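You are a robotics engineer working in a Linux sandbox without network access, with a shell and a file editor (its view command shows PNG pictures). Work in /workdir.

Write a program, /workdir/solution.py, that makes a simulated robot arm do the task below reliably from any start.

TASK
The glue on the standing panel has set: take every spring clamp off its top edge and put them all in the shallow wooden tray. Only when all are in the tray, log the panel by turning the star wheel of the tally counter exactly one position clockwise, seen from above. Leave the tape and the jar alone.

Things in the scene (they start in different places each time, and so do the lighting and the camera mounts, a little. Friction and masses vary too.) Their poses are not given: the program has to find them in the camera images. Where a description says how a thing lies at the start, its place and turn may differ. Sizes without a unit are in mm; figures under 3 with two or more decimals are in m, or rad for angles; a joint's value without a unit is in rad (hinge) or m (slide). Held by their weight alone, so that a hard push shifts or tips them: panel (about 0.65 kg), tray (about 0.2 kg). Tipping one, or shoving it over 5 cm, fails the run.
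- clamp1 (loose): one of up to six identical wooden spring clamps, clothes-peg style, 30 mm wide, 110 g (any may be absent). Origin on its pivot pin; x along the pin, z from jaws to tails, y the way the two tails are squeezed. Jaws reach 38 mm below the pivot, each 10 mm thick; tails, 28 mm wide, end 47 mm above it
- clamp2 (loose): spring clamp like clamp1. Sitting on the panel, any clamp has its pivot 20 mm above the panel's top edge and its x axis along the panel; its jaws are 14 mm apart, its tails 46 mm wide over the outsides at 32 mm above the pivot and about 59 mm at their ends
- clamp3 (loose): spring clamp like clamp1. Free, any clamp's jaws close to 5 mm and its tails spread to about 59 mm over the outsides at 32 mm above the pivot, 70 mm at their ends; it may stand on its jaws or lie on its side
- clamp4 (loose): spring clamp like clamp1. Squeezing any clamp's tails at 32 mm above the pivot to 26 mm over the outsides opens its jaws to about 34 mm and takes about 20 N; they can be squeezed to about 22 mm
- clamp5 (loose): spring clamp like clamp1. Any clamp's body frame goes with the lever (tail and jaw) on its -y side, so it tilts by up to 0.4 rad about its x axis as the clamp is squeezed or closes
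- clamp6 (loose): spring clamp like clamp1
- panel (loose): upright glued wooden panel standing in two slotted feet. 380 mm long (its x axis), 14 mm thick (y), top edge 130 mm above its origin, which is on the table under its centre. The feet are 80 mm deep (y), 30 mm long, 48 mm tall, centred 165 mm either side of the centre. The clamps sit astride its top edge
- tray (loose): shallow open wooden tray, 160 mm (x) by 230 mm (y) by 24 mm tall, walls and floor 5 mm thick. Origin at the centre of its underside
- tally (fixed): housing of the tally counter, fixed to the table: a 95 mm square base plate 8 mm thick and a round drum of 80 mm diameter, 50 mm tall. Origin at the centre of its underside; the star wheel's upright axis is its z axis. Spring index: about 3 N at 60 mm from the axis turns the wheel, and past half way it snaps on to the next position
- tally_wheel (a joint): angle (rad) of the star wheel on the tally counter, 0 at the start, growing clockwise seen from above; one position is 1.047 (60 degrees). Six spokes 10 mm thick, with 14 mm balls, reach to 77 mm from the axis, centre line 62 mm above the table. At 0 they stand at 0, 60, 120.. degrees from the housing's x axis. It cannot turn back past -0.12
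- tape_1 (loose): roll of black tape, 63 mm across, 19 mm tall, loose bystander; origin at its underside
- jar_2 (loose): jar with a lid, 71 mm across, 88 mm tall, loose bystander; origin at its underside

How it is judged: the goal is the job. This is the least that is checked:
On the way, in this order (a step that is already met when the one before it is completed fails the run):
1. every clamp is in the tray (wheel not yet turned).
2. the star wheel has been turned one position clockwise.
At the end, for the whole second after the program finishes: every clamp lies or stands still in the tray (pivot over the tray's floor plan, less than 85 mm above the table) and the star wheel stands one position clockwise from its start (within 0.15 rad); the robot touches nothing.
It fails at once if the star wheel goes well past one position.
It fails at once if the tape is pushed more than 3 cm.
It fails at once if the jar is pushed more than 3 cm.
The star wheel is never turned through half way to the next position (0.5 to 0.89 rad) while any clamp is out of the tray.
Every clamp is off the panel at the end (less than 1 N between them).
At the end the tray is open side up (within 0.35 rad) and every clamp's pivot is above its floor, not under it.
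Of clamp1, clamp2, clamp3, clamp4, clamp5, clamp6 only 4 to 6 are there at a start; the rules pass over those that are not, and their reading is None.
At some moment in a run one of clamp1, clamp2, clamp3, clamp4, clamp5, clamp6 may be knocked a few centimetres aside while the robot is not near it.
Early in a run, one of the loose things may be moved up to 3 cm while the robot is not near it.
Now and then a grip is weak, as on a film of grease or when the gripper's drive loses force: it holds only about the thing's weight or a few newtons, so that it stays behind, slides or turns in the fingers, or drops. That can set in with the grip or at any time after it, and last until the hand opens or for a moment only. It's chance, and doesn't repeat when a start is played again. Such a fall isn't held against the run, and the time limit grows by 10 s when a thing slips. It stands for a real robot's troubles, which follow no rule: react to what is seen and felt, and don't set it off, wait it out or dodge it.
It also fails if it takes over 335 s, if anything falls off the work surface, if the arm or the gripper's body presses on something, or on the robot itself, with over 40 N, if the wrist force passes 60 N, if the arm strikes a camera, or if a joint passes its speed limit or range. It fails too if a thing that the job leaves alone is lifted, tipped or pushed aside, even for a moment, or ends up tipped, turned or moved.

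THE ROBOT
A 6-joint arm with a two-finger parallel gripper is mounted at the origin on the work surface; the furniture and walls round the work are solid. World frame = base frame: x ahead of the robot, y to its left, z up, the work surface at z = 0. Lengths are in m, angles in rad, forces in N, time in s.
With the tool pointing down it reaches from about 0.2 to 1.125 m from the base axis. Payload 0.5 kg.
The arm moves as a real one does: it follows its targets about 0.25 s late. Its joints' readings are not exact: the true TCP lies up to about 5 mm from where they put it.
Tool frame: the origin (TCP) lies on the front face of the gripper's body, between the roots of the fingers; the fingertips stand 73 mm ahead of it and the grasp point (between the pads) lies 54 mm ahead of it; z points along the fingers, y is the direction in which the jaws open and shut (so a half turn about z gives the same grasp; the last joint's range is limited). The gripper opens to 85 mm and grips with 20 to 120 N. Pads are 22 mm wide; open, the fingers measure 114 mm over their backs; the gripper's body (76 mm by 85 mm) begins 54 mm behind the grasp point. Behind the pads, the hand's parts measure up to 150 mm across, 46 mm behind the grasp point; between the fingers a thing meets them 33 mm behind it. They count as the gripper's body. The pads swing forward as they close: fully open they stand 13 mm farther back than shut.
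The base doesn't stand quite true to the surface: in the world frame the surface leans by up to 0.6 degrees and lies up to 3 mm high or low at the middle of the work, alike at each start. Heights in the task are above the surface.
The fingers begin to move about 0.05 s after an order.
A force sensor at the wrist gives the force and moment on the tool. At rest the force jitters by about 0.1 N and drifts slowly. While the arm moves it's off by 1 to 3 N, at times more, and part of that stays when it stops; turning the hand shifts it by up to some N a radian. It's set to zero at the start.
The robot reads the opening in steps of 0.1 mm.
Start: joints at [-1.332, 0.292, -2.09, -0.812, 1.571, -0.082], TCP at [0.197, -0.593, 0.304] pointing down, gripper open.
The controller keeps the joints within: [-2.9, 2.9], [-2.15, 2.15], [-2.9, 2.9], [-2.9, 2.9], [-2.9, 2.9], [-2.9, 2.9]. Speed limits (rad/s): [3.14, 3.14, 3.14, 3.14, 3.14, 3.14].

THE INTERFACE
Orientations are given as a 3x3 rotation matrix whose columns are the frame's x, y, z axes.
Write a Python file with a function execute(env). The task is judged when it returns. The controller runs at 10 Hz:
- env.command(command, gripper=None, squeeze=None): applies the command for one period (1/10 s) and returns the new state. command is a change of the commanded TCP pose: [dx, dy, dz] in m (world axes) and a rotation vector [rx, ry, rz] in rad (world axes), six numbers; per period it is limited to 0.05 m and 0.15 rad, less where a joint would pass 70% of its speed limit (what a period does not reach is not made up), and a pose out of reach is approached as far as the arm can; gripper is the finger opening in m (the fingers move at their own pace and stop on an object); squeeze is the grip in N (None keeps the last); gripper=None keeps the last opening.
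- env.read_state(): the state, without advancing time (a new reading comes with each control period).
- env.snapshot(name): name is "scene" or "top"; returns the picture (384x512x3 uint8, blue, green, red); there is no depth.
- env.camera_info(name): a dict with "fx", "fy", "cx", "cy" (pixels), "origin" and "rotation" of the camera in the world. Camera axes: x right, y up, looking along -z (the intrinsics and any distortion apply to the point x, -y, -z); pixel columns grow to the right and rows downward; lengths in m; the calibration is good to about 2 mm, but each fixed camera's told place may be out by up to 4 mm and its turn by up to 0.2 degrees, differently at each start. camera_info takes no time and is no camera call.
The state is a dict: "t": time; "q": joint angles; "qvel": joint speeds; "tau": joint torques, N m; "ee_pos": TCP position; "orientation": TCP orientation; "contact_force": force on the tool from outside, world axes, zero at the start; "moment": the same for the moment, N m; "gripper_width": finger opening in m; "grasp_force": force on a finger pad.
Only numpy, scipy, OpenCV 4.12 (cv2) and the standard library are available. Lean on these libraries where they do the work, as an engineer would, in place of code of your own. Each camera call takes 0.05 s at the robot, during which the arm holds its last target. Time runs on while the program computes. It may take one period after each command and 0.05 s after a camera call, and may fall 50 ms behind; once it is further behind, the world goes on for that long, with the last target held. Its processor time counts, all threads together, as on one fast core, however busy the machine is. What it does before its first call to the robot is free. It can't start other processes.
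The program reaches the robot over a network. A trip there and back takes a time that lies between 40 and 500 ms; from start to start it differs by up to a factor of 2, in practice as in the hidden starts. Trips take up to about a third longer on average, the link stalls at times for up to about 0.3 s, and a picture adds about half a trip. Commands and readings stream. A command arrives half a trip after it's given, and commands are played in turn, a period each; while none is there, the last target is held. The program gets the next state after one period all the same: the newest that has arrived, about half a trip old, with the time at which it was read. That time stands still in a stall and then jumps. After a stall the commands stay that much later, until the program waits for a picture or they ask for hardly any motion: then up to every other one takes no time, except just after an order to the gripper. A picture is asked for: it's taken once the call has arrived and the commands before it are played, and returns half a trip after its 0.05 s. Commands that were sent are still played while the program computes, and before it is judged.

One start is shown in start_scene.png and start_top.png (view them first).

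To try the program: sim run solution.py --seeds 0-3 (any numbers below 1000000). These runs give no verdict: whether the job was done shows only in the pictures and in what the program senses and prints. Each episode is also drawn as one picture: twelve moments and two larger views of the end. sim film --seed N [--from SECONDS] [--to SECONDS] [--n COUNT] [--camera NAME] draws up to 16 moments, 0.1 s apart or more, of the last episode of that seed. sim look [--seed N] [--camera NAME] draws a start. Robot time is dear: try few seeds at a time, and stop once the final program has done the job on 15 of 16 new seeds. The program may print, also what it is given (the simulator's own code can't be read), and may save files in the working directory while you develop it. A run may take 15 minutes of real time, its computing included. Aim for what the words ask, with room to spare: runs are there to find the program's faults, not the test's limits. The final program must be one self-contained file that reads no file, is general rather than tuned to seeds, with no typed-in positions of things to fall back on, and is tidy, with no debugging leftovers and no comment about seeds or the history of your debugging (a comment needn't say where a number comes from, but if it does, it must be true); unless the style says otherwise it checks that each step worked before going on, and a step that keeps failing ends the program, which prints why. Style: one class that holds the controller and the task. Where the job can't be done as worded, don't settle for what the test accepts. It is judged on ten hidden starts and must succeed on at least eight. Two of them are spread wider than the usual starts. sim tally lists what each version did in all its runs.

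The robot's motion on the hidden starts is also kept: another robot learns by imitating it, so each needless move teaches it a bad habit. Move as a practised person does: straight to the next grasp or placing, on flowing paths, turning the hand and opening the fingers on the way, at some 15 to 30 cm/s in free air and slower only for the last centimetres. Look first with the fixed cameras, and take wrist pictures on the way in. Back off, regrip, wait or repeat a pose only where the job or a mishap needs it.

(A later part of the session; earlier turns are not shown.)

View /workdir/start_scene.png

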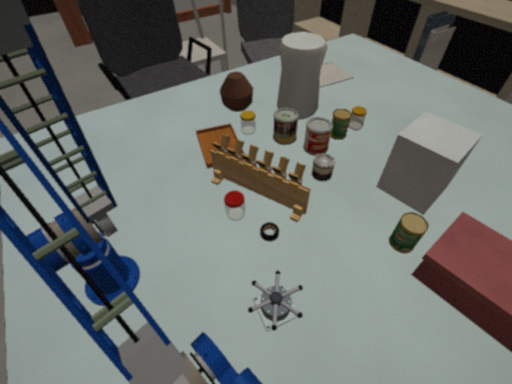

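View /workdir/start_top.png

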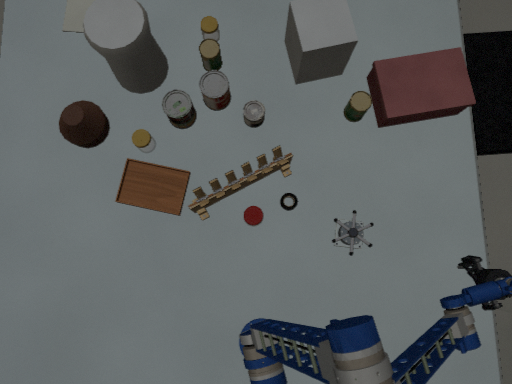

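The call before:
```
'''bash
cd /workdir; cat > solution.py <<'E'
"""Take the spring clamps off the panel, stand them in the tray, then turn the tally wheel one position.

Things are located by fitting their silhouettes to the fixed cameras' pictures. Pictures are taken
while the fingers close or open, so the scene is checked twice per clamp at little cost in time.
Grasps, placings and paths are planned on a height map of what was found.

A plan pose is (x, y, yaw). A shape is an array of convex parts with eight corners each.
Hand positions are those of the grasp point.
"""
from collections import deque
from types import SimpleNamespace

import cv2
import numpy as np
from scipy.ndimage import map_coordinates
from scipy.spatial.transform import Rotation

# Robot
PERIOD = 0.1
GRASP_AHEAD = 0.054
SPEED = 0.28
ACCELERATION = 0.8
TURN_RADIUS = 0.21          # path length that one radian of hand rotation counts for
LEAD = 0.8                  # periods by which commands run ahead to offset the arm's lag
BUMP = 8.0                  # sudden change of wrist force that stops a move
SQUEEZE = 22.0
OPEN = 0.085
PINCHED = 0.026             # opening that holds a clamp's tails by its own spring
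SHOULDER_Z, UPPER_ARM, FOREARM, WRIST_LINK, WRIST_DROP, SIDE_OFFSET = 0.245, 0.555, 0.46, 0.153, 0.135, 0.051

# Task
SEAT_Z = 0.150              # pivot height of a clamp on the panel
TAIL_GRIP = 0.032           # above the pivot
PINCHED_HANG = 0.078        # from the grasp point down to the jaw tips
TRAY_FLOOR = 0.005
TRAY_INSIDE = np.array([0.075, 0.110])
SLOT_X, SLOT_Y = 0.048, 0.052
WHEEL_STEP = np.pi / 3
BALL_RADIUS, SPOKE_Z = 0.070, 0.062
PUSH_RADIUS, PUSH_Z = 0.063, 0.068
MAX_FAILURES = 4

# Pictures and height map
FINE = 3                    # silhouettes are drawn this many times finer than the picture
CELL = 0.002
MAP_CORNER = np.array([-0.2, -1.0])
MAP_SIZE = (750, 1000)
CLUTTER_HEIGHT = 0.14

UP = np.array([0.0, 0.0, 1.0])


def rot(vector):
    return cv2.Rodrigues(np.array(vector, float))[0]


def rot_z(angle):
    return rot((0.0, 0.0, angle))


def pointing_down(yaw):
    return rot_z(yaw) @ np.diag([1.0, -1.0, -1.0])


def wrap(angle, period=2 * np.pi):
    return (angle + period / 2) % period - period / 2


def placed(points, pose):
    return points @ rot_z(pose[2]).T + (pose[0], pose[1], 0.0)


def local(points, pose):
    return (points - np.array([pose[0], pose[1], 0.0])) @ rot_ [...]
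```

View /tmp/a.png

```text
0 0.31 0.03 0.04 6 [-144.7  -84.8  -32.    25.9   84.1  140.6] [423.1   3.6   0. ] [ 438.  -105.2    0. ] [-1.   0.8 -0. ] 1.54 0.11 [  0. -52.  86.] 0
1 0.21 0.02 0.03 6 [-137.9  -85.3  -30.4   28.9   86.7  141.2] [468.5 -15.2   0. ] [409.  -98.5   0. ] [ 3.  -1.5 -0. ] -1.43 -0.05 [ -0. -52.  86.] 0
2 0.18 0.03 0.04 5 [-140.4  -29.6   29.8   79.4  141.4] [435.6  31.1   0. ] [532.8  10.    0. ] [-2.3  2.   0. ] 0.99 -0.22 [ -0. -52.  86.] 0
3 0.23 0.03 0.05 4 [-25.8  27.2  85.2 140.5] [375.6  44.    0. ] [553.5 -59.    0. ] [ 0.5  2.  -0. ] 1.24 -0.16 [  0. -52.  86.] 0
4 0.21 0.03 0.05 5 [-138.8  -25.7   26.5   80.5  139.5] [459.6 -31.5   0. ] [529.5  37.5   0. ] [ 0.5 -0.5  0. ] -1.67 -0.16 [  0. -52.  86.] 0
5 0.21 0.03 0.05 4 [-31.4  31.6  75.9 137.8] [446.5  -9.2   0. ] [559.2  59.    0. ] [ 0.3  0.  -0. ] -1.67 -0.23 [-0. 52. 86.] 0
6 0.21 0.03 0.04 5 [-136.2  -31.2   28.6   82.9  142.9] [449.1  30.8   0. ] [654. -19.   0.] [2. 3. 0.] -1.47 -0.08 [-0. 52. 86.] 0
7 0.22 0.03 0.05 6 [-141.3  -82.7  -32.4   26.3   83.4  138.1] [463.1 -20.9   0. ] [555. -36.   0.] [ 2.  1. -0.] 1.58 0.17 [  0. -52.  86.] 0
8 0.21 0.03 0.04 6 [-144.   -84.7  -32.2   24.1   82.6  137.5] [382.5  -0.2   0. ] [474.   29.5   0. ] [2.  0.5 0. ] -1.40 -0.07 [ 0. 52. 86.] 0
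9 0.28 0.03 0.05 5 [-137.8  -82.7  -26.    31.3  142.4] [423.1   2.3   0. ] [535.8 -23.    0. ] [-2.3  2.   0. ] -1.29 0.21 [-0. 52. 86.] 0
10 0.15 0.02 0.03 6 [-139.3  -83.5  -26.7   24.9   83.6  139.2] [434.9   3.4   0. ] [546.  -38.2   0. ] [ 2.   1.7 -0. ] 1.43 0.17 [  0. -52.  86.] 0
11 0.15 0.02 0.03 4 [-143.   -85.4   78.7  141.6] [417.6  25.8   0. ] [532.8   2.    0. ] [ 0.7  0.  -0. ] 1.12 -0.19 [-0. 52. 86.] 0
12 0.15 0.02 0.03 5 [-142.9  -81.5  -25.5   30.6   80.9] [409.4 -35.9   0. ] [492.8  14.    0. ] [-0.3 -3.   0. ] -1.31 -0.20 [ -0. -52.  86.] 0
13 0.19 0.03 0.05 4 [-88.   31.3  80.7 139.9] [472.   43.8   0. ] [556.8  11.3   0. ] [-2.3  0.3 -0. ] 1.20 -0.25 [ -0. -52.  86.] 0
14 0.24 0.03 0.05 5 [-84.1 -26.3  23.   79.  140.8] [398.8 -26.3   0. ] [512.5  -6.5   0. ] [1.5 0.5 0. ] -1.34 0.11 [-0. 52. 86.] 0
15 0.23 0.03 0.05 4 [-137.8  -87.3  -25.8   29.2] [468.5 -26.9   0. ] [531.   66.3   0. ] [-1.  -1.8 -0. ] -1.33 -0.08 [-0. 52. 86.] 0
16 0.21 0.03 0.04 6 [-138.9  -87.1  -30.    26.8   84.4  142.3] [444.  -54.3   0. ] [522.2 -21.7   0. ] [ 2.2  3.2 -0. ] 1.56 0.18 [ -0. -52.  86.] 0
17 0.26 0.03 0.05 5 [-137.2  -84.3  -29.6   31.7   83. ] [424.6 -44.4   0. ] [538.    5.8   0. ] [3.  0.8 0. ] -2.02 -3.08 [ 0. 52. 86.] 0
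18 0.22 0.02 0.04 6 [-137.3  -83.1  -27.8   24.3   83.5  141.7] [422.9  46.8   0. ] [482.2 -24.7   0. ] [ 1.3 -2.8  0. ] -1.24 0.04 [ 0. 52. 86.] 0
19 0.20 0.03 0.04 5 [-86.  -32.   26.7  83.7 141. ] [395.8  18.7   0. ] [589.2  41.5   0. ] [-2.8 -2.5  0. ] -1.76 -3.12 [-0. 52. 86.] 0
```

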